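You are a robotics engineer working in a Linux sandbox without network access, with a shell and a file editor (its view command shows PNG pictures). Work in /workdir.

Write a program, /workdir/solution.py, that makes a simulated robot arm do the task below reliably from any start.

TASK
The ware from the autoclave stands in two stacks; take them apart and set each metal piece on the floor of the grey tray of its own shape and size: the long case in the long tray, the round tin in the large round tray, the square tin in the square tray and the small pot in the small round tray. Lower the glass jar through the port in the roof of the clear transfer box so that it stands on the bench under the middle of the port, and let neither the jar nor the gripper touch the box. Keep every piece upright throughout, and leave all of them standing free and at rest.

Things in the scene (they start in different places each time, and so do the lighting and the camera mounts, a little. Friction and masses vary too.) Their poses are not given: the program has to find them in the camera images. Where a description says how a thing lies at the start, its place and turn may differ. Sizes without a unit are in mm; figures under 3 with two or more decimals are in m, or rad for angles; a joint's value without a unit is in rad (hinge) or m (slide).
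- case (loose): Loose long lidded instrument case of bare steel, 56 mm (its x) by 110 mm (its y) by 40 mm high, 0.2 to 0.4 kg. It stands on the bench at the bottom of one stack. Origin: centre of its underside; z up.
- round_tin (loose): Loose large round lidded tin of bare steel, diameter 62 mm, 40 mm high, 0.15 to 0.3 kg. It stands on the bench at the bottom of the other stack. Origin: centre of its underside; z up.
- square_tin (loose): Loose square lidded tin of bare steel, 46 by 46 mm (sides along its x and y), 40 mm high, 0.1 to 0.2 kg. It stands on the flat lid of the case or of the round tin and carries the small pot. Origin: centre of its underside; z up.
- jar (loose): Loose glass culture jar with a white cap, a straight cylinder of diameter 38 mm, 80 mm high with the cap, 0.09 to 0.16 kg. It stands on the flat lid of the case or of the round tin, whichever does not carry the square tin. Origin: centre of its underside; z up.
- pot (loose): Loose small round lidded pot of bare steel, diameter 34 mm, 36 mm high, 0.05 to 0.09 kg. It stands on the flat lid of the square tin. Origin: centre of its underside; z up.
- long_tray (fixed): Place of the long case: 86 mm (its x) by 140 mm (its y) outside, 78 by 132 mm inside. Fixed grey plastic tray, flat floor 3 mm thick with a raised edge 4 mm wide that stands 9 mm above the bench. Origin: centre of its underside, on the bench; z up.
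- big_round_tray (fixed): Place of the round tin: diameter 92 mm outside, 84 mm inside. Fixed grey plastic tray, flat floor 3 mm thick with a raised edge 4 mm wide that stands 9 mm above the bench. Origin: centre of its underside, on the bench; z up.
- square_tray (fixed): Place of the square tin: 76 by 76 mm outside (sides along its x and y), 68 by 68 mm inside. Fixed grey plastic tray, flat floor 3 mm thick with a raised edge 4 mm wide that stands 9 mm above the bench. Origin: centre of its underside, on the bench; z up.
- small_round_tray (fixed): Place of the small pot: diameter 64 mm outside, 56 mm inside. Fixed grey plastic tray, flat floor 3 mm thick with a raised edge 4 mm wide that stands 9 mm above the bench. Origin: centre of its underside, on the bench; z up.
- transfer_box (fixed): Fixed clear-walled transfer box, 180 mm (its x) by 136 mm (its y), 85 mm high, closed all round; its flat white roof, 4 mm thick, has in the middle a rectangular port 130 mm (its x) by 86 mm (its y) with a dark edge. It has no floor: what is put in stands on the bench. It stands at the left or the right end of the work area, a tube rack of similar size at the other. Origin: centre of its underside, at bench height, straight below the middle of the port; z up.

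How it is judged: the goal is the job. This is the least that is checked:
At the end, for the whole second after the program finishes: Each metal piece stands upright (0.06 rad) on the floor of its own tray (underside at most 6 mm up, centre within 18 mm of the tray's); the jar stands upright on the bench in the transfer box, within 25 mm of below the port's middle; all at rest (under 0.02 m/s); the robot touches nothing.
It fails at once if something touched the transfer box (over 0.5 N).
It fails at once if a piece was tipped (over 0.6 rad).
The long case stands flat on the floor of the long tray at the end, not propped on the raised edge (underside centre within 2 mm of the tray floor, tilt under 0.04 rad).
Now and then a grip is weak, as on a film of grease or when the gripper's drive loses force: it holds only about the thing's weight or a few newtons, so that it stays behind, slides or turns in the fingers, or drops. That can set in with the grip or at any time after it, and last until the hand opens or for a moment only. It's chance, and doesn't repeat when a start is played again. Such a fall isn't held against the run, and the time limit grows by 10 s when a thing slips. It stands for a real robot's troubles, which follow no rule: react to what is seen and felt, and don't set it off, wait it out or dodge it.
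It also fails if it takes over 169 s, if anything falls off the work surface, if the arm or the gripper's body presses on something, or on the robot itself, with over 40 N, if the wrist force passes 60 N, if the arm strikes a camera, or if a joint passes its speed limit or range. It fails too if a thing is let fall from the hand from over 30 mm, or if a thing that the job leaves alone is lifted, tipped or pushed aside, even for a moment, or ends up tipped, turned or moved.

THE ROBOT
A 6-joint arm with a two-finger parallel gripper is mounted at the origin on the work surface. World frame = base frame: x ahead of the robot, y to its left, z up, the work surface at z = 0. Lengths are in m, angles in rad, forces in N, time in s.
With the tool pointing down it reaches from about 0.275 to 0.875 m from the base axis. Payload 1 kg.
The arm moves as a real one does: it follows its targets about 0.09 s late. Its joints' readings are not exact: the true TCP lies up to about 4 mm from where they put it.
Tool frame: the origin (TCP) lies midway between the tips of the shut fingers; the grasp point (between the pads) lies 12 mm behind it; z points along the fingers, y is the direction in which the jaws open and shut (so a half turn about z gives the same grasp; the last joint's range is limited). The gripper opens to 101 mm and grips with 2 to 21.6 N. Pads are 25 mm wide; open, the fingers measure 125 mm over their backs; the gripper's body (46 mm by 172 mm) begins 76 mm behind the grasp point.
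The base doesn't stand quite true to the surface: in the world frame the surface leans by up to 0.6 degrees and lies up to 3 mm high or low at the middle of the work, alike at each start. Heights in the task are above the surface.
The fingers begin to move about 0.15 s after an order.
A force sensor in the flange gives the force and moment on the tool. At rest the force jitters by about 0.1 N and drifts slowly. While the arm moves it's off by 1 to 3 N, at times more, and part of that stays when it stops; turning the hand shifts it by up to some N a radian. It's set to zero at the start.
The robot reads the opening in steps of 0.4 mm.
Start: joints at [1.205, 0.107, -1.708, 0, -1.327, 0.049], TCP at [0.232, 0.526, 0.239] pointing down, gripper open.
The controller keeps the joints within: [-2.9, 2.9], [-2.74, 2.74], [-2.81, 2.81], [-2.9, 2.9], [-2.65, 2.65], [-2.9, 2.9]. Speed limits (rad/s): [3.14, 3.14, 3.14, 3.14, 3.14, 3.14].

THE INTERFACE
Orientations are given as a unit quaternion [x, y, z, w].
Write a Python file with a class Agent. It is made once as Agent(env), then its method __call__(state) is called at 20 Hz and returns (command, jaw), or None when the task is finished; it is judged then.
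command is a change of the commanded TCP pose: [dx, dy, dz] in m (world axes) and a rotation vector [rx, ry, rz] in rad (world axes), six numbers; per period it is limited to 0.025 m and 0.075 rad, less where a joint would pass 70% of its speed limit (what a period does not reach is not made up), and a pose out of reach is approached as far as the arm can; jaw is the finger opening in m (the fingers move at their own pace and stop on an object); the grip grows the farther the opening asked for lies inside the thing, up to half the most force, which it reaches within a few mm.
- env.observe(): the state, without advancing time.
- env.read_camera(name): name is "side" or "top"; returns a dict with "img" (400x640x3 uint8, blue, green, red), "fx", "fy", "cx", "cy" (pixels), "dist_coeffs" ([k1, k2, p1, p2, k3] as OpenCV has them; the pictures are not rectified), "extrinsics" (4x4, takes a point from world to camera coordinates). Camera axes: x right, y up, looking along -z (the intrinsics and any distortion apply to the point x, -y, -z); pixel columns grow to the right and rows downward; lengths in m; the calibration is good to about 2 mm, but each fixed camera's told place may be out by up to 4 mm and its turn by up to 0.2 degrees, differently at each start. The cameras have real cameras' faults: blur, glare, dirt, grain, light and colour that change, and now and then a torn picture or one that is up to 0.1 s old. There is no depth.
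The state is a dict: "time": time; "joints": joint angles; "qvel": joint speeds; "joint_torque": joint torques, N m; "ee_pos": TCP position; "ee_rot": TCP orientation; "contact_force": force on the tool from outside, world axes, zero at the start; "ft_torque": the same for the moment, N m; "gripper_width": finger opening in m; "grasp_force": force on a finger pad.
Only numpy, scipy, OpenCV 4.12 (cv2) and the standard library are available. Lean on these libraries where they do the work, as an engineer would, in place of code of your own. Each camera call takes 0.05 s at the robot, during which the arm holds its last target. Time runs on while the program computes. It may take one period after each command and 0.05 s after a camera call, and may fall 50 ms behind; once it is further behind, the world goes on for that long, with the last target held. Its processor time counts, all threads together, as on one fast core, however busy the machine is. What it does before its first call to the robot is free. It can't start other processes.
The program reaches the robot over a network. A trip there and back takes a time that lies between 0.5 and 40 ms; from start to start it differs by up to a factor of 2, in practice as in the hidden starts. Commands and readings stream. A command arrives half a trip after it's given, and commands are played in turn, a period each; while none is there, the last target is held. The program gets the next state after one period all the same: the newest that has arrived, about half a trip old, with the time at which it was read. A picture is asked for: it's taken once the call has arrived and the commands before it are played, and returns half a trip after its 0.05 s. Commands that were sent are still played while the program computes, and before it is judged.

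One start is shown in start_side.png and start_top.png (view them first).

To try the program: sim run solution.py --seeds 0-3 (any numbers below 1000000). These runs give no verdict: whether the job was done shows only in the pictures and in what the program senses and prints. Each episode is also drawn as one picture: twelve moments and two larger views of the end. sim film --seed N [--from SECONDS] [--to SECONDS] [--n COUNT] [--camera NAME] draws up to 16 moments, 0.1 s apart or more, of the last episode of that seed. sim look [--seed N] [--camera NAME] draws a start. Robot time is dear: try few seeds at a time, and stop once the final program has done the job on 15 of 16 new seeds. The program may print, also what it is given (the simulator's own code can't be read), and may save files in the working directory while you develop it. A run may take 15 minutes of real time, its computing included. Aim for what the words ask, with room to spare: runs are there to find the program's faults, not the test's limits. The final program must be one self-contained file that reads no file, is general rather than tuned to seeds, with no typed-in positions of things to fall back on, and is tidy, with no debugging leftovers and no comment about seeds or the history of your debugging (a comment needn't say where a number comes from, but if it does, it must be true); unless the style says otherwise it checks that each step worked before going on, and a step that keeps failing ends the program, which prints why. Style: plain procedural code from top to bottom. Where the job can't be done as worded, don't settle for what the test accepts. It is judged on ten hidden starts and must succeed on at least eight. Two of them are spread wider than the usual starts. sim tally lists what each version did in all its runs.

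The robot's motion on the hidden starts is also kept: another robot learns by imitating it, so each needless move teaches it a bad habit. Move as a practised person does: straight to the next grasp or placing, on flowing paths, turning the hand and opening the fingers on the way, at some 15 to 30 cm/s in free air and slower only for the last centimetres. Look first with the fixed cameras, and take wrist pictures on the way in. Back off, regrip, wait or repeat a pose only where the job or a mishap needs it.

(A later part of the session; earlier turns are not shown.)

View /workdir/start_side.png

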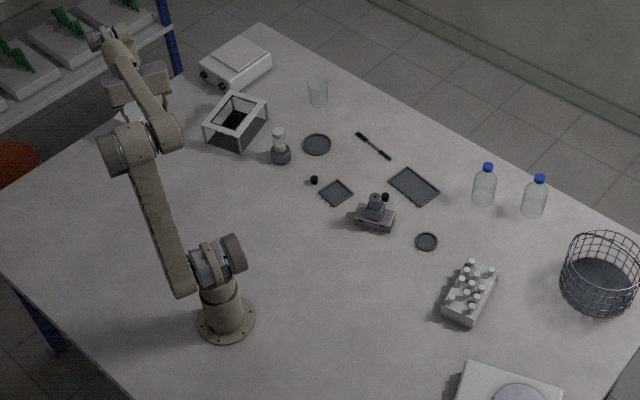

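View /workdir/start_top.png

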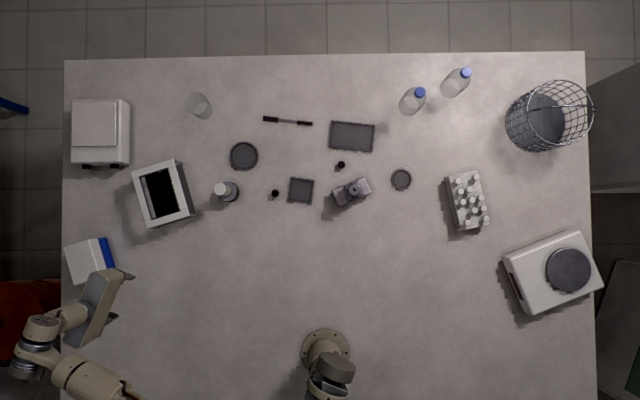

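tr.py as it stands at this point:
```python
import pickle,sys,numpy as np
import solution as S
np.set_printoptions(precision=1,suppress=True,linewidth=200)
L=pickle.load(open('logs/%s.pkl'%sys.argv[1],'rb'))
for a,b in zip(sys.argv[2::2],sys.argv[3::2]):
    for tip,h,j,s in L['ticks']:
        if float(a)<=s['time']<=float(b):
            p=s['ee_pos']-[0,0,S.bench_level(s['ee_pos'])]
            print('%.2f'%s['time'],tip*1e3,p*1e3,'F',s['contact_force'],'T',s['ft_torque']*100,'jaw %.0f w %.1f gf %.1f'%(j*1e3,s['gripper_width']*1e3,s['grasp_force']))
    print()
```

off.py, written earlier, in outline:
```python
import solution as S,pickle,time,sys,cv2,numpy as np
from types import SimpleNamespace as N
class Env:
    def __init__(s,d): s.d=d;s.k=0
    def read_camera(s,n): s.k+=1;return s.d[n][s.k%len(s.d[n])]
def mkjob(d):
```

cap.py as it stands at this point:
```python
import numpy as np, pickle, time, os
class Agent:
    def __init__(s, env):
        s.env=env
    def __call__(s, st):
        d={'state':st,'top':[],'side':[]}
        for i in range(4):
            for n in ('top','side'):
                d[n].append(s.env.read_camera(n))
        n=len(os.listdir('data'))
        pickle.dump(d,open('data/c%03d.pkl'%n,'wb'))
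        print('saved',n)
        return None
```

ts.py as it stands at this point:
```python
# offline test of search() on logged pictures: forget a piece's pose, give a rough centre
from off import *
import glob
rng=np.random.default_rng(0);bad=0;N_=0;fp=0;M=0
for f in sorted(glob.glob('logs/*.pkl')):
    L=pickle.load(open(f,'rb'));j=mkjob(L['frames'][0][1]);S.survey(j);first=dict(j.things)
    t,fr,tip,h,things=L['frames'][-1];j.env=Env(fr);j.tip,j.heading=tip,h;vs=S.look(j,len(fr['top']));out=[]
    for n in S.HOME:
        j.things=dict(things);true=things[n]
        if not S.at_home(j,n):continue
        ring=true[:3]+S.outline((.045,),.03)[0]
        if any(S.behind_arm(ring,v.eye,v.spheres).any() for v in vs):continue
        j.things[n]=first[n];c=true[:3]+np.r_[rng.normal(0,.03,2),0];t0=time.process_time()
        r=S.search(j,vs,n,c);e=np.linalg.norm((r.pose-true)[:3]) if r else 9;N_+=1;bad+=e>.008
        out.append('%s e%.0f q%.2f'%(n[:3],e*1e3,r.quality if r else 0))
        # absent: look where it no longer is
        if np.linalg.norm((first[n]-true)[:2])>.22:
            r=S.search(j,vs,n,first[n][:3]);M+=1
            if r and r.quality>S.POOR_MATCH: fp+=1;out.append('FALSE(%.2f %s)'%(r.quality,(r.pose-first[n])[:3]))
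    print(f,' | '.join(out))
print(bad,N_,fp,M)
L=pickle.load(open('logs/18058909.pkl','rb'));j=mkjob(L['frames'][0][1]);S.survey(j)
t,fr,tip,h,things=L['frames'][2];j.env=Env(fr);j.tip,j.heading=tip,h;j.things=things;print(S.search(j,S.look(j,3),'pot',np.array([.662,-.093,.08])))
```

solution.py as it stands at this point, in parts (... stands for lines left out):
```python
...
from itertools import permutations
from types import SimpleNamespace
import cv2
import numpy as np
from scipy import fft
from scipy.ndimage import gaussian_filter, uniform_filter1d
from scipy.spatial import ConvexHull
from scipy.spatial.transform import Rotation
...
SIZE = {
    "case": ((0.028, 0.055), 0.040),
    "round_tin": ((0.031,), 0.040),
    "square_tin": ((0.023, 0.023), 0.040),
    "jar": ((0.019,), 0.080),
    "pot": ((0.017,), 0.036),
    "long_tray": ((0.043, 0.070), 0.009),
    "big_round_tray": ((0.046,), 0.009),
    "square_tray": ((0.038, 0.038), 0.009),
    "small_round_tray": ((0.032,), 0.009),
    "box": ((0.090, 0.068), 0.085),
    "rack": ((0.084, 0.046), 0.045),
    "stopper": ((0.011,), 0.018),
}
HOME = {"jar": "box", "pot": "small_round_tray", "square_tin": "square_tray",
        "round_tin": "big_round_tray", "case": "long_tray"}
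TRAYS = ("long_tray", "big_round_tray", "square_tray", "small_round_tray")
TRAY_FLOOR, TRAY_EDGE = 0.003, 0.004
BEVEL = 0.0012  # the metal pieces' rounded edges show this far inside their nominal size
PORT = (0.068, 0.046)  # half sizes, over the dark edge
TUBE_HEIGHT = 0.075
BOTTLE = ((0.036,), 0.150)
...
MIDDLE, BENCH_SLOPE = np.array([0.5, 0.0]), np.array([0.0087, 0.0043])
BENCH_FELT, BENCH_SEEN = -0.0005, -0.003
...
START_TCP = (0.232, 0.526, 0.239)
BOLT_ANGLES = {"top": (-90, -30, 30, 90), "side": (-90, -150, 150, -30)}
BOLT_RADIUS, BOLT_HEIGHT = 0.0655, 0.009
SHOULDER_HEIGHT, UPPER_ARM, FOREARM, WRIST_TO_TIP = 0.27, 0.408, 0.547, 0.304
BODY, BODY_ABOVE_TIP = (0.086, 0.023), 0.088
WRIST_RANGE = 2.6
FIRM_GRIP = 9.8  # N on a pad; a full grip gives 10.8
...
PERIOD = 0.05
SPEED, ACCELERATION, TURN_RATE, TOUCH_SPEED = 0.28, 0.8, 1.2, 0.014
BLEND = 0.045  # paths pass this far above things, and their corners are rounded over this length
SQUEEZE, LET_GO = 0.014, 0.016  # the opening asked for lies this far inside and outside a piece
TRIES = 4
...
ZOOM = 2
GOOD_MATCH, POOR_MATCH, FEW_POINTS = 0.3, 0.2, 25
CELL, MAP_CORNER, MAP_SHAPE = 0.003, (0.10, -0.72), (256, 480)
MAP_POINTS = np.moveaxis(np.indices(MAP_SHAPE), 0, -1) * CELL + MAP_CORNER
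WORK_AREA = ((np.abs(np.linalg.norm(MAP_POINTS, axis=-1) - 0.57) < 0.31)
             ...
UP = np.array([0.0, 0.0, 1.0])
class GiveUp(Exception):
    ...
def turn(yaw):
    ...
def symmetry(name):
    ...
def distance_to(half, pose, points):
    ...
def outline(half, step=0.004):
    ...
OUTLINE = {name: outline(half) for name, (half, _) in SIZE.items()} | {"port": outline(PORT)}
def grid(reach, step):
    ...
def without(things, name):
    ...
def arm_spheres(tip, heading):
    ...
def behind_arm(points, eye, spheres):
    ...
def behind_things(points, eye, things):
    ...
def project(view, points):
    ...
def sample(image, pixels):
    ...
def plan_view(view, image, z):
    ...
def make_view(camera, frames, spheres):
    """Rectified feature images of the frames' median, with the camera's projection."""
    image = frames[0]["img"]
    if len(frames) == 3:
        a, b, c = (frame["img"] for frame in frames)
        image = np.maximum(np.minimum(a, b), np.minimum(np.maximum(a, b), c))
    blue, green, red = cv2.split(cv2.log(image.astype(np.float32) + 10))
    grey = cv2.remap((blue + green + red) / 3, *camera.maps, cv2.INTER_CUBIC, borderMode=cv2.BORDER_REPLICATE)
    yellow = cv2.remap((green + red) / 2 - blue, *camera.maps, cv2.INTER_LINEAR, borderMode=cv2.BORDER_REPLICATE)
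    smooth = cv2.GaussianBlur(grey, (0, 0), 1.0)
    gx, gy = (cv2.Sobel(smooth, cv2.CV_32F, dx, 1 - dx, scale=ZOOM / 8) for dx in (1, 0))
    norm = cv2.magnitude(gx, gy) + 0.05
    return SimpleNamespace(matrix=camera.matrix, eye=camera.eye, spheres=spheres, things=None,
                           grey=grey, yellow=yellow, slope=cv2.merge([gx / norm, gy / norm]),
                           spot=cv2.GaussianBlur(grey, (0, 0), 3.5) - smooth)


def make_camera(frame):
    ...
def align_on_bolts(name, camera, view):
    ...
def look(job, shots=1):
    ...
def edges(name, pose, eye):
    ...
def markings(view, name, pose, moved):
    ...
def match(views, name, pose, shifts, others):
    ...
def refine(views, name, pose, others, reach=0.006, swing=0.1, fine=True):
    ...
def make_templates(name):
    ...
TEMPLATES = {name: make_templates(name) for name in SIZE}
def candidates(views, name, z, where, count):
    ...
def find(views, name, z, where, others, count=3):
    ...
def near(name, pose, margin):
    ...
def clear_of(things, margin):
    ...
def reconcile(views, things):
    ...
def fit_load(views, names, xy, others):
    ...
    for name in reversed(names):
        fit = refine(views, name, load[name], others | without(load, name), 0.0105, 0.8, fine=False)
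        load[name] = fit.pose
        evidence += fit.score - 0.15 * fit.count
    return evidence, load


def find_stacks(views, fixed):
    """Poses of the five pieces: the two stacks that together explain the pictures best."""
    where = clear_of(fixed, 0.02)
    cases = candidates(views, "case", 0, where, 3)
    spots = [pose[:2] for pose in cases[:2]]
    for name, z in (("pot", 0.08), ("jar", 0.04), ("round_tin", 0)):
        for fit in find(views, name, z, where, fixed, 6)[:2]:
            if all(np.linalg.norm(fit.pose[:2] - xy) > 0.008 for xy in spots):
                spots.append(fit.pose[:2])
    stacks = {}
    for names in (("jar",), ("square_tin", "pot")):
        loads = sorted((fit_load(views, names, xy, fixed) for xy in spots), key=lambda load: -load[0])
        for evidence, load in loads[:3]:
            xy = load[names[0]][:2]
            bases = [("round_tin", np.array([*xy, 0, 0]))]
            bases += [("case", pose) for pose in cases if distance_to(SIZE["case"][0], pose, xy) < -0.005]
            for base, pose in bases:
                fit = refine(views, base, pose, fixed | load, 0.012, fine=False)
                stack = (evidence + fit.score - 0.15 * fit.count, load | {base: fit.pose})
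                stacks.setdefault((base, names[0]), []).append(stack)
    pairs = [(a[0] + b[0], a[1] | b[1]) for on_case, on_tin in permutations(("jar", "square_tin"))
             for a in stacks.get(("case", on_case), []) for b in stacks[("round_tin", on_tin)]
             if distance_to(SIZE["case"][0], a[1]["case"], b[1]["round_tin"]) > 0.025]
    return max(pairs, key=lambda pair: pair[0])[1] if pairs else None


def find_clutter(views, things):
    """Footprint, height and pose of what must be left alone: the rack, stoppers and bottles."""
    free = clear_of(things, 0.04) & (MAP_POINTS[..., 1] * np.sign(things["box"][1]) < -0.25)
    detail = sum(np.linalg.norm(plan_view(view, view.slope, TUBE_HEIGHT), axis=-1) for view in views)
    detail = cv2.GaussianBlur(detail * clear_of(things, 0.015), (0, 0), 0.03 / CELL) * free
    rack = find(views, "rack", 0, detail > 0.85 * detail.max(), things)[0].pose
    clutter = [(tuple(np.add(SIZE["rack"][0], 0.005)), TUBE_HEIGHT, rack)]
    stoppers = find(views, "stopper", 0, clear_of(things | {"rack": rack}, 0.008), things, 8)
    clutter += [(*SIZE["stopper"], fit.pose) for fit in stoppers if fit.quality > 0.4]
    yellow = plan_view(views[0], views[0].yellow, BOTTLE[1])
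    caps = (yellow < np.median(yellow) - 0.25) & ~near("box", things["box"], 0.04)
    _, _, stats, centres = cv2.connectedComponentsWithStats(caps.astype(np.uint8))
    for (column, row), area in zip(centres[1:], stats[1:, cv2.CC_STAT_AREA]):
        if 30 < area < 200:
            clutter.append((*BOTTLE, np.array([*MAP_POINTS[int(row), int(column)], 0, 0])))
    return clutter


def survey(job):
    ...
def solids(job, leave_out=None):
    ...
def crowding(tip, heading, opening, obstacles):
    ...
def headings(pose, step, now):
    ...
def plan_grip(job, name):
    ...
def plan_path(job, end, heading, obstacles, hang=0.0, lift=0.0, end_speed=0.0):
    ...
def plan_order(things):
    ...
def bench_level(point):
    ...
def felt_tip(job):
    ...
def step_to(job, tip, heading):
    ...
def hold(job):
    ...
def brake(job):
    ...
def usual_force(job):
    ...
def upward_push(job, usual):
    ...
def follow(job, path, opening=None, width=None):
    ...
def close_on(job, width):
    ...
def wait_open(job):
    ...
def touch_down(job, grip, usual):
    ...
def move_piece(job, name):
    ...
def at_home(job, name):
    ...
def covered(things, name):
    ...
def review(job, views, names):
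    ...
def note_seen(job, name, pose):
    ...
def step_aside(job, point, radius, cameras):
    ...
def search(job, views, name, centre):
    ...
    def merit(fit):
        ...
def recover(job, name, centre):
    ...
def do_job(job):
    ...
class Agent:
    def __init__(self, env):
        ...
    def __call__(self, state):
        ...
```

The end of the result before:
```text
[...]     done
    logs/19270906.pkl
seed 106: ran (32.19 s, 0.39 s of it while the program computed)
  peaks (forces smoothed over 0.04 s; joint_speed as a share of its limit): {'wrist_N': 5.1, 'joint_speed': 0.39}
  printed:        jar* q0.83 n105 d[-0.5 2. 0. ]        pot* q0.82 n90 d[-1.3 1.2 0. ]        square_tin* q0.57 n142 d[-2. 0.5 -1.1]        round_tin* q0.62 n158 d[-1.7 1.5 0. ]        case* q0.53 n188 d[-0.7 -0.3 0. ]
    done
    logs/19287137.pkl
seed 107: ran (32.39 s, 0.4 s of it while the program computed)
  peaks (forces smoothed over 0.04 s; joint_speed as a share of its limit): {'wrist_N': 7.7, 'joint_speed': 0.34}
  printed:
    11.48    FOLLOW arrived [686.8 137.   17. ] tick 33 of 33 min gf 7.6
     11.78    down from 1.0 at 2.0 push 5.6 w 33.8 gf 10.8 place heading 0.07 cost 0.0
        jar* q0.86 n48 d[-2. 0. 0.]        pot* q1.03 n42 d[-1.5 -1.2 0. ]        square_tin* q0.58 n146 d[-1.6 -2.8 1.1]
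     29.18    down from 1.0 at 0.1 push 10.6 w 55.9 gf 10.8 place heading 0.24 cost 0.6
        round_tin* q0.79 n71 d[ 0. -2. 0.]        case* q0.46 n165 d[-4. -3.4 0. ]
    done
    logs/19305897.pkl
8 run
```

```bash
cd /workdir; python3 tr.py 19210829 28.8 31.6 | cut -c1-200 | sed 's/T \[[^]]*\]//'; for a in "19203877 10.2 12.6" "19305897 9.8 11.8" "19231660 19.3 20.2"; do python3 tr.py $a | awk '{printf "%s:%s/%s ", $1,$(NF-2),$NF}'; echo; done
```

```text
28.84 [447.4  32.7  13. ] [447.8  33.2  13.1] F [-1.8  4.5  0.7]  jaw 48 w 69.0 gf 0.0
28.89 [447.4  32.7  13. ] [448.2  33.2  12.9] F [-1.3  4.3  0.2]  jaw 48 w 61.9 gf 0.9
28.94 [447.4  32.7  13. ] [447.8  33.2  13. ] F [-2.1  4.6  0.8]  jaw 48 w 61.9 gf 10.8
28.99 [447.4  32.7  13. ] [447.8  33.2  13. ] F [-2.5  4.9  1.1]  jaw 48 w 61.9 gf 10.8
29.04 [447.4  32.7  13.7] [447.8  33.2  13. ] F [-2.3  5.   1.3]  jaw 48 w 61.9 gf 10.8
29.09 [447.4  32.7  14.9] [447.8  33.2  13. ] F [-2.5  5.   1.2]  jaw 48 w 61.9 gf 8.4
29.14 [447.4  32.7  14.3] [447.7  33.1  13. ] F [-1.5  5.4 -0.7]  jaw 48 w 61.9 gf 4.9
29.19 [447.4  32.7  13.6] [446.9  32.9  13.4] F [-2.2  4.9 -0.2]  jaw 48 w 61.9 gf 4.6
29.24 [447.4  32.7  13. ] [446.8  32.9  13.4] F [-2.4  4.8  0.8]  jaw 48 w 61.9 gf 4.6
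29.29 [447.4  32.7  13. ] [446.8  32.9  13.2] F [-2.   4.7  0.6]  jaw 78 w 61.9 gf 4.6
29.34 [447.4  32.7  13. ] [446.8  32.9  12.8] F [-2.   5.   0.2]  jaw 78 w 61.9 gf 4.6
29.39 [447.4  32.7  13. ] [446.8  32.9  12.5] F [-2.2  4.9  0.2]  jaw 78 w 61.9 gf 4.6
29.44 [447.4  32.7  13. ] [446.9  32.9  12.5] F [-2.   5.2 -0.1]  jaw 78 w 63.0 gf 0.0
29.49 [447.4  32.7  13. ] [447.   32.9  12.5] F [-1.7  5.1 -0.1]  jaw 78 w 67.9 gf 0.0
29.54 [447.4  32.7  13. ] [447.1  32.9  12.5] F [-1.9  5.1 -0.2]  jaw 78 w 73.5 gf 0.0
29.59 [447.4  32.7  13. ] [447.   32.9  12.5] F [-2.3  4.8 -0.1]  jaw 78 w 76.5 gf 0.0
29.64 [447.4  32.7  13. ] [447.   32.9  12.5] F [-1.7  4.8 -0.3]  jaw 48 w 77.6 gf 0.0
29.69 [447.4  32.7  13. ] [447.   32.9  12.5] F [-1.8  4.7 -0.1]  jaw 48 w 78.0 gf 0.0
29.74 [447.4  32.7  13. ] [447.   32.9  12.5] F [-1.5  4.9 -0.3]  jaw 48 w 78.0 gf 0.0
29.79 [447.4  32.7  13. ] [447.   32.9  12.4] F [-2.   4.9 -0. ]  jaw 48 w 76.9 gf 0.0
29.84 [447.4  32.7  13. ] [447.   32.9  12.4] F [-1.6  4.8 -0.4]  jaw 48 w 72.4 gf 0.0
29.89 [447.4  32.7  13. ] [447.   32.9  12.4] F [-1.8  5.  -0.2]  jaw 48 w 66.0 gf 0.0
29.94 [447.4  32.7  13. ] [446.9  32.9  12.4] F [-2.   4.8  0. ]  jaw 48 w 61.9 gf 10.8
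29.99 [447.4  32.7  13. ] [446.9  32.9  12.4] F [-2.1  5.  -0. ]  jaw 48 w 61.9 gf 10.8
30.04 [447.4  32.7  13. ] [446.9  32.9  12.4] F [-1.9  4.8  0.1]  jaw 48 w 61.9 gf 10.8
30.09 [447.4  32.7  13.7] [446.9  32.9  12.4] F [-1.9  4.9  0.3]  jaw 48 w 61.9 gf 10.8
30.14 [447.4  32.7  14.9] [446.9  32.9  12.4] F [-1.8  4.8 -0.1]  jaw 48 w 61.9 gf 8.4
30.19 [447.4  32.7  14.3] [447.   32.9  12.5] F [-1.   5.4 -0.9]  jaw 48 w 61.9 gf 7.9
30.24 [447.4  32.7  13.6] [446.5  32.8  13.1] F [-1.9  5.  -0.5]  jaw 48 w 61.9 gf 7.8
30.29 [447.4  32.7  13. ] [446.5  32.9  13.2] F [-2.   4.7  0.2]  jaw 48 w 61.9 gf 7.8
30.34 [447.4  32.7  13. ] [446.5  32.8  13. ] F [-2.5  4.7  0.7]  jaw 78 w 61.9 gf 7.8
30.39 [447.4  32.7  13. ] [446.6  32.9  12.8] F [-2.1  4.6  0.7]  jaw 78 w 61.9 gf 7.8
30.44 [447.4  32.7  13. ] [446.9  32.9  12.6] F [-1.8  4.9  0.6]  jaw 78 w 61.9 gf 7.8
30.49 [447.4  32.7  13. ] [447.   32.9  12.6] F [-1.8  4.6 -0.4]  jaw 78 w 63.0 gf 0.0
30.54 [447.4  32.7  13. ] [447.1  32.9  12.5] F [-1.5  4.9  0. ]  jaw 78 w 67.5 gf 0.0
30.59 [447.4  32.7  13. ] [447.1  32.9  12.6] F [-1.5  4.8 -0.2]  jaw 78 w 73.5 gf 0.0
30.64 [447.4  32.7  13. ] [447.1  32.9  12.5] F [-1.7  4.9 -0.1]  jaw 78 w 76.5 gf 0.0
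30.69 [447.4  32.7  13. ] [447.1  32.9  12.5] F [-1.6  4.6 -0. ]  jaw 48 w 77.6 gf 0.0
30.74 [447.4  32.7  13. ] [447.1  32.9  12.5] F [-1.5  4.8 -0.1]  jaw 48 w 77.6 gf 0.0
30.79 [447.4  32.7  13. ] [447.1  32.9  12.5] F [-1.5  5.  -0.1]  jaw 48 w 78.0 gf 0.0
30.84 [447.4  32.7  13. ] [447.1  32.9  12.5] F [-1.3  4.7 -0.2]  jaw 48 w 76.9 gf 0.0
30.89 [447.4  32.7  13. ] [447.1  32.9  12.4] F [-1.5  4.7 -0. ]  jaw 48 w 72.4 gf 0.0
30.94 [447.4  32.7  13. ] [447.   32.9  12.4] F [-1.6  4.7  0.1]  jaw 48 w 66.0 gf 0.0
30.99 [447.4  32.7  13. ] [447.   32.9  12.4] F [-1.8  4.9 -0. ]  jaw 48 w 61.9 gf 10.8
31.04 [447.4  32.7  13. ] [447.   32.9  12.4] F [-1.7  4.6  0.1]  jaw 48 w 61.9 gf 10.8
31.09 [447.4  32.7  13. ] [447.   32.9  12.4] F [-2.2  4.7 -0.2]  jaw 48 w 61.9 gf 10.8
31.14 [447.4  32.7  13.7] [447.   32.9  12.4] F [-1.7  4.9  0. ]  jaw 48 w 61.9 gf 10.8
31.19 [447.4  32.7  14.9] [447.   32.9  12.4] F [-1.5  5.1 -0.1]  jaw 48 w 61.9 gf 10.8
31.24 [447.4  32.7  16.7] [446.9  32.9  12.4] F [-0.7  4.7 -1.7]  jaw 48 w 61.9 gf 10.8
31.29 [447.4  32.7  18.9] [445.3  32.8  12.7] F [-1.2  4.2 -2.7]  jaw 48 w 61.9 gf 10.8
31.34 [447.4  32.7  21.6] [443.9  32.6  13.8] F [-2.6  3.6 -2.1]  jaw 48 w 61.9 gf 10.8
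31.39 [447.4  32.7  24.8] [444.3  32.7  16. ] F [-2.6  4.6 -2.4]  jaw 48 w 61.9 gf 10.8
31.44 [447.5  32.6  28.8] [445.4  32.8  19.4] F [-2.3  4.4 -2.3]  jaw 48 w 61.9 gf 10.8
31.49 [447.7  32.4  33.6] [446.2  32.9  23.3] F [-1.8  4.7 -2.1]  jaw 48 w 61.9 gf 10.8
31.54 [448.3  31.7  39.4] [446.4  32.9  27.5] F [-2.5  4.5 -3. ]  jaw 48 w 61.9 gf 10.8
31.59 [449.6  30.5  46.3] [446.4  32.8  32.3] F [-3.   4.9 -1.3]  jaw 48 w 61.9 gf 10.8

10.22:33.8/10.8 10.27:33.8/10.8 10.32:33.8/10.8 10.37:33.8/10.8 10.42:33.8/10.8 10.47:33.8/10.8 10.52:33.8/10.8 10.57:33.8/10.8 10.62:33.8/10.8 10.67:33.8/10.8 10.72:33.8/10.8 10.77:33.8/10.8 10.82:33.8/10.8 10.87:33.8/10.8 10.92:33.8/10.8 10.97:33.8/10.8 11.02:33.8/10.8 11.07:33.8/10.8 11.12:33.8/10.8 11.17:33.8/6.8 11.22:33.8/6.0 11.27:33.8/10.8 11.32:33.8/10.8 11.37:33.8/10.8 11.42:33.8/10.8 11.47:33.8/10.8 11.52:33.8/10.8 11.57:33.8/10.8 11.62:33.8/10.8 11.67:33.8/10.8 11.72:33.8/10.8 11.77:33.8/10.8 11.82:33.8/10.8 11.87:33.8/10.8 11.92:33.8/10.8 11.97:33.8/10.8 12.02:33.8/10.8 12.07:33.8/10.8 12.12:33.8/10.8 12.17:33.8/10.8 12.22:33.8/10.8 12.27:33.8/10.8 12.32:33.8/10.8 12.37:33.8/10.8 12.42:33.8/10.8 12.47:33.8/10.8 12.52:33.8/10.8 12.57:33.8/10.8 
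9.83:33.8/10.8 9.88:33.8/10.8 9.93:33.8/10.8 9.98:33.8/10.8 10.03:33.8/10.8 10.08:33.8/10.8 10.13:33.8/10.8 10.18:33.8/10.8 10.23:33.8/10.8 10.28:33.8/10.8 10.33:33.8/10.8 10.38:33.8/10.8 10.43:33.8/10.8 10.48:33.8/10.8 10.53:33.8/10.8 10.58:33.8/10.8 10.63:33.8/10.8 10.68:33.8/10.8 10.73:33.8/10.8 10.78:33.8/10.8 10.83:33.8/10.8 10.88:33.8/10.8 10.93:33.8/7.6 10.98:33.8/10.8 11.03:33.8/10.8 11.08:33.8/10.8 11.13:33.8/10.8 11.18:33.8/10.8 11.23:33.8/10.8 11.28:33.8/10.8 11.33:33.8/10.8 11.38:33.8/10.8 11.43:33.8/10.8 11.48:33.8/10.8 11.53:33.8/10.8 11.58:33.8/10.8 11.63:33.8/10.8 11.68:33.8/10.8 11.73:33.8/10.8 11.78:33.8/10.8 
19.32:56.2/10.8 19.37:56.2/10.8 19.42:56.2/10.8 19.47:55.9/10.8 19.52:55.9/10.8 19.57:55.9/10.8 19.62:55.9/10.8 19.67:55.9/10.8 19.72:55.9/10.8 19.77:55.9/10.8 19.82:55.9/10.8 19.87:55.9/10.8 19.92:55.1/10.5 19.97:46.5/0.0 20.02:43.5/0.0 20.07:42.8/0.0 20.12:42.4/0.0 20.17:42.0/0.0 
awk: cmd. line:1: (FILENAME=- FNR=49) fatal: attempt to access field -2
awk: cmd. line:1: (FILENAME=- FNR=41) fatal: attempt to access field -2
awk: cmd. line:1: (FILENAME=- FNR=19) fatal: attempt to access field -2
```

```bash
cd /workdir; sed -i 's/range(4)/range(3)/; s/n=len(os.listdir(.data.))/n=int(time.time()*1000)%10**8/' cap.py; sim run cap.py --seeds 200-235 | grep -c saved; python3 - <<'E'
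import os,glob
for k,f in enumerate(sorted(f for f in glob.glob('data/c*.pkl') if len(f)>14)): os.rename(f,'data/c%03d.pkl'%(24+k))
E
OMP_NUM_THREADS=1 python3 off.py 24 60 | awk '{print}' | cut -c1-175; cat > marg.py <<'E'
import pickle,glob,numpy as np
j6=0;up=[];gap=[];dev=[]
for f in sorted(glob.glob('logs/*.pkl'))[-8:]:
    T=pickle.load(open(f,'rb'))['ticks'];F=np.array([t[3]['contact_force'][2] for t in T]);z=np.array([t[0][2] for t in T])
    j6=max(j6,max(abs(t[3]['joints'][5]) for t in T))
    up.append(max(min(F[k-1:k+1])-np.median(F[k-19:k-1]) for k in range(20,len(T)) if z[k]<z[k-1]-.001))
    t=np.array([t[3]['time'] for t in T]);gap.append((round(t[0],2),np.round(np.sort(np.diff(t))[-7:],2)))
print(j6,np.round(up,1),*gap,sep='\n')
E
python3 marg.py
```

```bash
cd /workdir; cat > stress.py <<'E'
from off import *
import copy
rng=np.random.default_rng(1);bad=0;n=0;W=[]
for i in range(60):
    d=pickle.load(open('data/c%03d.pkl'%i,'rb'));j=mkjob(d);S.survey(j);ref=j.things
    for mode in ('blur','smudge'):
        e=copy.deepcopy(d);cam='top' if (mode=='blur' or i%2) else 'side';tgt=list(ref)[rng.integers(10)] if i%3==0 else ['jar','pot'][i%3-1]
        for f in e[cam]:
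            im=f['img'].astype(np.float32)
            if mode=='blur': im=cv2.GaussianBlur(im,(0,0),1.3)
            else:
                c=S.project(j.cameras[cam],ref[tgt][:3])/2;y,x=np.indices(im.shape[:2]);a=(.9*np.exp(-((x-c[0])**2+(y-c[1])**2)/(2*35**2)))[...,None]
                im=(1-a)*im+a*cv2.GaussianBlur(im,(0,0),15)
            f['img']=np.clip(im+rng.normal(0,1.5,im.shape),0,255).astype(np.uint8)
        k=mkjob(e);r=S.survey(k);n+=1
        err={m:np.linalg.norm((k.things[m]-ref[m])[:3])*1e3 for m in ref} if not r else {r:99}
        w=max(err,key=err.get);W.append(err[w])
        if err[w]>5: bad+=1;print(i,mode,cam,tgt,w,round(err[w]))
print(bad,n,np.percentile(W,[50,90]))
E
OMP_NUM_THREADS=1 python3 stress.py
```

```text
36
24 2.16 0.18 {'box': 0.63, 'long_t': 0.76, 'big_ro': 0.79, 'square': 0.32, 'small_': 0.79, 'jar': 0.44, 'case': 0.46, 'pot': 0.83, 'round_': 0.53} 6
25 1.46 0.13 {'box': 0.5, 'long_t': 0.79, 'big_ro': 0.76, 'square': 0.48, 'small_': 0.76, 'jar': 0.46, 'case': 0.49, 'pot': 0.51, 'round_': 0.48} 5
26 1.50 0.08 {'box': 0.66, 'long_t': 0.78, 'big_ro': 0.79, 'square': 0.42, 'small_': 0.79, 'jar': 0.49, 'case': 0.64, 'pot': 0.74, 'round_': 0.61} 7
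27 1.53 0.11 {'box': 0.51, 'long_t': 0.78, 'big_ro': 0.8, 'square': 0.49, 'small_': 0.79, 'pot': 0.76, 'case': 0.45, 'jar': 0.49, 'round_': 0.6} 6
28 1.62 0.14 {'box': 0.65, 'long_t': 0.73, 'big_ro': 0.76, 'square': 0.4, 'small_': 0.77, 'jar': 0.48, 'case': 0.47, 'pot': 0.79, 'round_': 0.53} 8
29 1.55 0.10 {'box': 0.58, 'long_t': 0.72, 'big_ro': 0.6, 'square': 0.27, 'small_': 0.76, 'pot': 0.49, 'case': 0.33, 'jar': 0.43, 'round_': 0.42} 6
30 1.19 0.10 {'box': 0.49, 'long_t': 0.74, 'big_ro': 0.8, 'square': 0.35, 'small_': 0.8, 'pot': 0.67, 'case': 0.58, 'jar': 0.49, 'round_': 0.55} 8
31 1.30 0.08 {'box': 0.58, 'long_t': 0.76, 'big_ro': 0.74, 'square': 0.41, 'small_': 0.73, 'jar': 0.45, 'case': 0.46, 'pot': 0.7, 'round_': 0.48} 7
32 1.30 0.10 {'box': 0.62, 'long_t': 0.75, 'big_ro': 0.78, 'square': 0.34, 'small_': 0.8, 'jar': 0.43, 'case': 0.46, 'pot': 0.71, 'round_': 0.47} 5
33 1.44 0.12 {'box': 0.56, 'long_t': 0.75, 'big_ro': 0.77, 'square': 0.46, 'small_': 0.76, 'pot': 0.65, 'case': 0.58, 'jar': 0.57, 'round_': 0.59} 5
34 1.88 0.10 {'box': 0.62, 'long_t': 0.74, 'big_ro': 0.79, 'square': 0.34, 'small_': 0.77, 'pot': 0.73, 'case': 0.52, 'jar': 0.41, 'round_': 0.41} 5
35 1.38 0.13 {'box': 0.61, 'long_t': 0.69, 'big_ro': 0.71, 'square': 0.3, 'small_': 0.69, 'pot': 0.64, 'case': 0.42, 'jar': 0.43, 'round_': 0.42} 5
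36 1.43 0.14 {'box': 0.66, 'long_t': 0.78, 'big_ro': 0.78, 'square': 0.34, 'small_': 0.67, 'jar': 0.48, 'case': 0.52, 'pot': 0.72, 'round_': 0.57} 5
37 1.79 0.14 {'box': 0.64, 'long_t': 0.76, 'big_ro': 0.78, 'square': 0.44, 'small_': 0.8, 'jar': 0.54, 'case': 0.51, 'pot': 0.78, 'round_': 0.47} 5
38 1.87 0.13 {'box': 0.55, 'long_t': 0.78, 'big_ro': 0.75, 'square': 0.39, 'small_': 0.75, 'pot': 0.58, 'case': 0.49, 'jar': 0.53, 'round_': 0.5} 5
39 1.44 0.10 {'box': 0.6, 'long_t': 0.77, 'big_ro': 0.73, 'square': 0.42, 'small_': 0.74, 'pot': 0.79, 'case': 0.46, 'jar': 0.55, 'round_': 0.58} 6
40 1.40 0.10 {'box': 0.61, 'long_t': 0.77, 'big_ro': 0.78, 'square': 0.3, 'small_': 0.78, 'pot': 0.72, 'case': 0.38, 'jar': 0.5, 'round_': 0.42} 5
41 1.46 0.09 {'box': 0.61, 'long_t': 0.77, 'big_ro': 0.78, 'square': 0.37, 'small_': 0.8, 'jar': 0.53, 'case': 0.45, 'pot': 0.63, 'round_': 0.51} 6
42 1.46 0.08 {'box': 0.67, 'long_t': 0.72, 'big_ro': 0.65, 'square': 0.33, 'small_': 0.72, 'pot': 0.75, 'case': 0.42, 'jar': 0.46, 'round_': 0.42} 5
43 1.53 0.10 {'box': 0.58, 'long_t': 0.82, 'big_ro': 0.83, 'square': 0.38, 'small_': 0.82, 'jar': 0.48, 'case': 0.52, 'pot': 0.69, 'round_': 0.61} 5
44 1.41 0.10 {'box': 0.67, 'long_t': 0.82, 'big_ro': 0.81, 'square': 0.4, 'small_': 0.83, 'pot': 0.68, 'case': 0.47, 'jar': 0.47, 'round_': 0.47} 5
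45 1.37 0.10 {'box': 0.63, 'long_t': 0.81, 'big_ro': 0.81, 'square': 0.5, 'small_': 0.84, 'jar': 0.47, 'case': 0.52, 'pot': 0.79, 'round_': 0.61} 5
46 1.57 0.09 {'box': 0.65, 'long_t': 0.77, 'big_ro': 0.77, 'square': 0.3, 'small_': 0.75, 'pot': 0.77, 'case': 0.48, 'jar': 0.45, 'round_': 0.5} 5
47 1.65 0.18 {'box': 0.71, 'long_t': 0.79, 'big_ro': 0.78, 'square': 0.4, 'small_': 0.81, 'pot': 0.77, 'case': 0.41, 'jar': 0.49, 'round_': 0.44} 5
48 1.66 0.12 {'box': 0.59, 'long_t': 0.75, 'big_ro': 0.78, 'square': 0.35, 'small_': 0.78, 'jar': 0.58, 'case': 0.61, 'pot': 0.64, 'round_': 0.58} 8
49 1.24 0.11 {'box': 0.64, 'long_t': 0.79, 'big_ro': 0.76, 'square': 0.34, 'small_': 0.78, 'pot': 0.69, 'case': 0.5, 'jar': 0.5, 'round_': 0.49} 7
50 1.22 0.09 {'box': 0.59, 'long_t': 0.82, 'big_ro': 0.79, 'square': 0.38, 'small_': 0.79, 'jar': 0.42, 'case': 0.46, 'pot': 0.69, 'round_': 0.61} 5
51 1.36 0.12 {'box': 0.65, 'long_t': 0.73, 'big_ro': 0.77, 'square': 0.32, 'small_': 0.77, 'pot': 0.72, 'case': 0.47, 'jar': 0.4, 'round_': 0.52} 5
52 1.27 0.13 {'box': 0.57, 'long_t': 0.74, 'big_ro': 0.78, 'square': 0.43, 'small_': 0.7, 'pot': 0.67, 'case': 0.47, 'jar': 0.53, 'round_': 0.48} 5
53 1.80 0.13 {'box': 0.67, 'long_t': 0.77, 'big_ro': 0.76, 'square': 0.39, 'small_': 0.8, 'jar': 0.48, 'case': 0.43, 'pot': 0.64, 'round_': 0.48} 5
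54 1.87 0.14 {'box': 0.61, 'long_t': 0.77, 'big_ro': 0.76, 'square': 0.44, 'small_': 0.8, 'pot': 0.74, 'case': 0.5, 'jar': 0.58, 'round_': 0.48} 6
55 1.54 0.09 {'box': 0.56, 'long_t': 0.75, 'big_ro': 0.71, 'square': 0.36, 'small_': 0.74, 'pot': 0.75, 'case': 0.44, 'jar': 0.34, 'round_': 0.53} 5
56 1.19 0.13 {'box': 0.64, 'long_t': 0.8, 'big_ro': 0.8, 'square': 0.4, 'small_': 0.8, 'jar': 0.61, 'case': 0.53, 'pot': 0.66, 'round_': 0.55} 7
57 1.22 0.09 {'box': 0.63, 'long_t': 0.75, 'big_ro': 0.79, 'square': 0.29, 'small_': 0.75, 'jar': 0.5, 'case': 0.57, 'pot': 0.69, 'round_': 0.49} 7
58 1.28 0.10 {'box': 0.61, 'long_t': 0.76, 'big_ro': 0.78, 'square': 0.39, 'small_': 0.78, 'jar': 0.57, 'case': 0.53, 'pot': 0.73, 'round_': 0.56} 5
59 1.25 0.09 {'box': 0.64, 'long_t': 0.72, 'big_ro': 0.72, 'square': 0.39, 'small_': 0.74, 'jar': 0.56, 'case': 0.45, 'pot': 0.71, 'round_': 0.55} 5
2.418504335301384
[2.1 2.4 2.  2.9 3.  2.5 2.3 3.4]
(np.float64(0.9), array([0.05, 0.05, 0.2 , 0.2 , 0.2 , 0.21, 0.21]))
(np.float64(0.98), array([0.05, 0.05, 0.18, 0.19, 0.19, 0.19, 0.19]))
(np.float64(0.84), array([0.05, 0.05, 0.2 , 0.2 , 0.2 , 0.2 , 0.2 ]))
(np.float64(0.93), array([0.05, 0.19, 0.19, 0.19, 0.19, 0.19, 0.68]))
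(np.float64(0.78), array([0.05, 0.05, 0.19, 0.19, 0.19, 0.19, 0.19]))
(np.float64(0.83), array([0.05, 0.05, 0.2 , 0.2 , 0.2 , 0.2 , 0.2 ]))
(np.float64(0.83), array([0.05, 0.05, 0.18, 0.18, 0.18, 0.18, 0.18]))
(np.float64(0.88), array([0.05, 0.05, 0.2 , 0.2 , 0.2 , 0.2 , 0.2 ]))
```

```text
3 blur top big_round_tray square_tin 7
7 smudge top jar the two stacks 99
8 smudge side pot the square_tin 99
9 blur top box square_tin 12
13 blur top jar square_tin 11
13 smudge top jar the two stacks 99
15 smudge top square_tin the square_tin 99
18 blur top jar square_tin 7
18 smudge side square_tin the two stacks 99
20 smudge side pot the square_tin 99
27 blur top big_round_tray round_tin 5
29 smudge top pot the jar 99
31 blur top jar round_tin 6
33 blur top square_tray round_tin 204
34 blur top jar square_tin 7
34 smudge side jar the jar 99
35 blur top pot round_tin 5
35 smudge top pot the jar 99
36 blur top pot square_tin 8
38 smudge side pot the two stacks 99
39 smudge top pot case 442
40 blur top jar square_tin 9
40 smudge side jar round_tin 8
41 blur top pot case 8
42 blur top long_tray round_tin 6
44 blur top pot square_tin 9
44 smudge side pot square_tin 7
45 blur top pot square_tin 9
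50 blur top pot round_tin 5
51 blur top box square_tin 6
55 blur top jar square_tin 7
31 120 [ 2.438 20.416]
```

```bash
cd /workdir; cp solution.py v3.py.bak; python3 - <<'E'
s=open('solution.py').read()
def rep(a,b,n=1):
    global s
    assert s.count(a)==n,(s.count(a),a)
    s=s.replace(a,b)
def between(a,b,new):
    global s
    i=s.index(a);j=s.index(b,i);s=s[:i]+new+s[j:]
rep("    norm = cv2.magnitude(gx, gy) + 0.05\n","""    size = cv2.magnitude(gx, gy)
    contrast = np.clip(KC * cv2.blur(size, (41, 41)), 0.012, 0.05)  # lower behind a smudge or in glare
    norm = size + contrast
""")
rep("grey=grey, yellow=yellow, slope=cv2.merge([gx / norm, gy / norm]),\n                           spot=cv2.GaussianBlur(grey, (0, 0), 3.5) - smooth)",
"grey=grey, yellow=yellow, slope=cv2.merge([gx / norm, gy / norm]),\n                           spot=(cv2.GaussianBlur(grey, (0, 0), 3.5) - smooth) * (0.05 / contrast))")
rep("ZOOM = 2\n","ZOOM = 2\nimport os;KC=float(os.environ.get('KC',1))\n")
between("def find_stacks(","def find_clutter(",'''def find_stacks(views, fixed):
    """Poses of the five pieces: the two stacks that together explain the pictures best."""
    where = clear_of(fixed, 0.02)
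    spots = []
    for name, z in (("case", 0), ("round_tin", 0), ("pot", 0.08), ("jar", 0.04)):
        for fit in find(views, name, z, where, fixed, 8)[:3]:
            if all(np.linalg.norm(fit.pose[:2] - xy) > 0.008 for xy in spots):
                spots.append(fit.pose[:2])
    stacks = {}
    for names in (("jar",), ("square_tin", "pot")):
        loads = sorted((fit_load(views, names, xy, fixed) for xy in spots), key=lambda load: -load[0])
        for evidence, load in loads[:5]:
            for base, swing in (("case", np.pi / 2), ("round_tin", 0)):
                pose = np.array([*load[names[0]][:2], 0, 0])
                fit = refine(views, base, pose, fixed | load, 0.012, swing, fine=False)
                stack = (evidence + fit.score - 0.15 * fit.count, load | {base: fit.pose})
                stacks.setdefault((base, names[0]), []).append(stack)
    pairs = [(a[0] + b[0], a[1] | b[1]) for on_case, on_tin in permutations(("jar", "square_tin"))
             for a in stacks["case", on_case] for b in stacks["round_tin", on_tin]
             if distance_to(SIZE["case"][0], a[1]["case"], b[1]["round_tin"]) > 0.025]
    return max(pairs, key=lambda pair: pair[0])[1] if pairs else None


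''')
open('solution.py','w').write(s)
t=open('stress.py').read()
t=t.replace("j=mkjob(d);S.survey(j);ref=j.things","j=mkjob(d);t0=time.process_time();r0=S.survey(j);TT.append(time.process_time()-t0);ref=j.things\n    if max(np.linalg.norm((ref[m]-REF[i][m])[:3]) for m in ref)>.004:print(i,'differs',{m:round(1e3*np.linalg.norm((ref[m]-REF[i][m])[:3])) for m in S.HOME})")
t=t.replace("W=[]","W=[];TT=[];REF=pickle.load(open('ref.pkl','rb'));S.POOR_MATCH=-1").replace("np.percentile(W,[50,90]))","np.percentile(W,[50,90]),np.mean(TT))").replace("err[w]>5","err[w]>7")
open('stress.py','w').write(t)
E
python3 - <<'E'
import importlib.machinery,pickle,sys,numpy as np
S=importlib.machinery.SourceFileLoader('solution','v3.py.bak').load_module();sys.modules['solution']=S
from off import *
R={}
for i in range(60):
    j=mkjob(pickle.load(open('data/c%03d.pkl'%i,'rb')));S.survey(j);R[i]=j.things
pickle.dump(R,open('ref.pkl','wb'))
E
for k in 1 1.6 2.5 100; do (KC=$k OMP_NUM_THREADS=1 python3 stress.py > st$k.txt &) ; done; sleep 5; while pgrep -f stress.py >/dev/null; do sleep 3; done; tail -n 30 st1.txt st1.6.txt st2.5.txt st100.txt
```

```text
==> st1.txt <==
3 blur top big_round_tray round_tin 8
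8 smudge side pot square_tin 15
9 blur top box square_tin 9
9 smudge top square_tray square_tin 8
13 blur top jar square_tin 11
29 smudge top pot case 739
35 blur top pot square_tin 11
35 smudge top pot square_tin 8
36 blur top pot square_tin 8
40 blur top jar square_tin 9
41 differs {'jar': 0, 'pot': 1, 'square_tin': 0, 'round_tin': 0, 'case': 8}
44 blur top pot square_tin 10
44 smudge side pot square_tin 8
45 blur top pot square_tin 9
55 differs {'jar': 19, 'pot': 0, 'square_tin': 0, 'round_tin': 1, 'case': 0}
55 blur top jar jar 19
55 smudge top jar jar 19
15 120 [1.64  7.833] 4.314487506483329

==> st1.6.txt <==
8 smudge side pot square_tin 13
9 blur top box square_tin 14
9 smudge top square_tray square_tin 8
13 blur top jar square_tin 11
29 smudge top pot case 757
35 smudge top pot square_tin 8
36 blur top pot square_tin 8
40 blur top jar square_tin 9
41 differs {'jar': 0, 'pot': 0, 'square_tin': 0, 'round_tin': 0, 'case': 8}
44 blur top pot square_tin 9
44 smudge side pot square_tin 7
45 blur top pot square_tin 9
11 120 [1.992 6.764] 4.290326558950009

==> st2.5.txt <==
8 smudge side pot square_tin 13
9 blur top box square_tin 14
13 blur top jar square_tin 11
29 smudge top pot square_tin 756
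36 blur top pot square_tin 8
40 blur top jar square_tin 9
41 differs {'jar': 0, 'pot': 0, 'square_tin': 0, 'round_tin': 0, 'case': 8}
44 blur top pot square_tin 9
44 smudge side pot square_tin 7
45 blur top pot square_tin 9
9 120 [1.721 6.518] 4.096206774400002

==> st100.txt <==
8 smudge side pot square_tin 14
9 blur top box square_tin 14
13 blur top jar square_tin 11
29 smudge top pot case 739
34 smudge side jar round_tin 718
36 blur top pot square_tin 8
40 blur top jar square_tin 9
40 smudge side jar round_tin 8
41 differs {'jar': 0, 'pot': 0, 'square_tin': 0, 'round_tin': 0, 'case': 8}
44 blur top pot square_tin 9
44 smudge side pot square_tin 7
45 blur top pot square_tin 9
11 120 [1.803 6.764] 4.323960222533331
```

```bash
cd /workdir; python3 - <<'E'
s=open('solution.py').read()
def rep(a,b,n=1):
    global s
    assert s.count(a)==n,(s.count(a),a)
    s=s.replace(a,b)
rep("""    size = cv2.magnitude(gx, gy)
    contrast = np.clip(KC * cv2.blur(size, (41, 41)), 0.012, 0.05)  # lower behind a smudge or in glare
    norm = size + contrast
""","    norm = cv2.magnitude(gx, gy) + 0.05\n")
rep("spot=(cv2.GaussianBlur(grey, (0, 0), 3.5) - smooth) * (0.05 / contrast))","spot=cv2.GaussianBlur(grey, (0, 0), 3.5) - smooth)")
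rep("import os;KC=float(os.environ.get('KC',1))\n","")
rep("""    spots = []
    for name, z in (("case", 0), ("round_tin", 0), ("pot", 0.08), ("jar", 0.04)):
        for fit in find(views, name, z, where, fixed, 8)[:3]:
            if all(np.linalg.norm(fit.pose[:2] - xy) > 0.008 for xy in spots):
                spots.append(fit.pose[:2])
""","""    spots = [fit.pose[:2] for name, z in (("pot", 0.08), ("jar", 0.04), ("round_tin", 0), ("case", 0))
             for fit in find(views, name, z, where, fixed, 6)[:3]]
    spots = [spots[i] for i in distinct(spots)]
""")
rep("""        for evidence, load in loads[:5]:
""","""        for i in distinct([load[names[0]][:2] for _, load in loads])[:3]:
            evidence, load = loads[i]
""")
rep("def find_stacks(",'''def distinct(spots):
    """Indices of the spots that don't repeat an earlier one."""
    return [i for i, xy in enumerate(spots) if all(np.linalg.norm(xy - other) > 0.008 for other in spots[:i])]


def find_stacks(''')
open('solution.py','w').write(s)
E
cat > ov2.py <<'E'
from off import *
R=pickle.load(open('ref.pkl','rb'));ims=[]
for i,n in ((41,'case'),(55,'jar'),(29,'square_tin'),(57,'square_tin'),(46,'square_tin'),(40,'square_tin')):
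    j=mkjob(pickle.load(open('data/c%03d.pkl'%i,'rb')));t=time.process_time();S.survey(j);print(i,time.process_time()-t,(j.things[n]-R[i][n])*1e3);r=[]
    for v in j.first_views:
        q=S.project(v,j.things[n][:3]+[0,0,.03]);im=np.exp(v.grey);im=cv2.getRectSubPix(im,(110,110),tuple(q));k=3
        im=cv2.cvtColor(cv2.resize(np.clip(im*210/np.percentile(im,95),0,255),None,fx=k,fy=k,interpolation=cv2.INTER_CUBIC).clip(0,255).astype(np.uint8),cv2.COLOR_GRAY2BGR)
        for p,c in ((R[i][n],(0,200,0)),(j.things[n],(0,0,255))):
            for u in (S.project(v,S.edges(n,p,v.eye)[0])-q+55)*k-.5: cv2.circle(im,(int(round(u[0])),int(round(u[1]))),1,c,-1)
        r.append(im)
        if n=='case':print(S.match([v],n,j.things[n],np.arange(-15,15.1,1.5)[:,None]*1e-3*S.turn(j.things[n][3])[:2,1],{})[0].round())
    ims.append(np.vstack(r))
cv2.imwrite('z1.png',np.hstack(ims))
E
OMP_NUM_THREADS=1 python3 ov2.py
```

View /workdir/z1.png

```text
41 3.385388807 [    5.        5.9       0.    -3157.891]
[30. 33. 36. 37. 40. 47. 45. 27. 38. 46. 44. 30. 32. 34. 35. 31. 30. 30. 30. 30. 28.]
[49. 50. 52. 55. 59. 61. 62. 57. 58. 63. 64. 62. 55. 56. 54. 48. 49. 48. 48. 46. 46.]
55 3.1588782899999996 [0. 0. 0. 0.]
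29 2.7903740480000003 [0. 0. 0. 0.]
57 2.9073404640000007 [0. 0. 0. 0.]
46 2.5388496200000006 [0. 0. 0. 0.]
40 2.253338694 [0. 0. 0. 0.]
```

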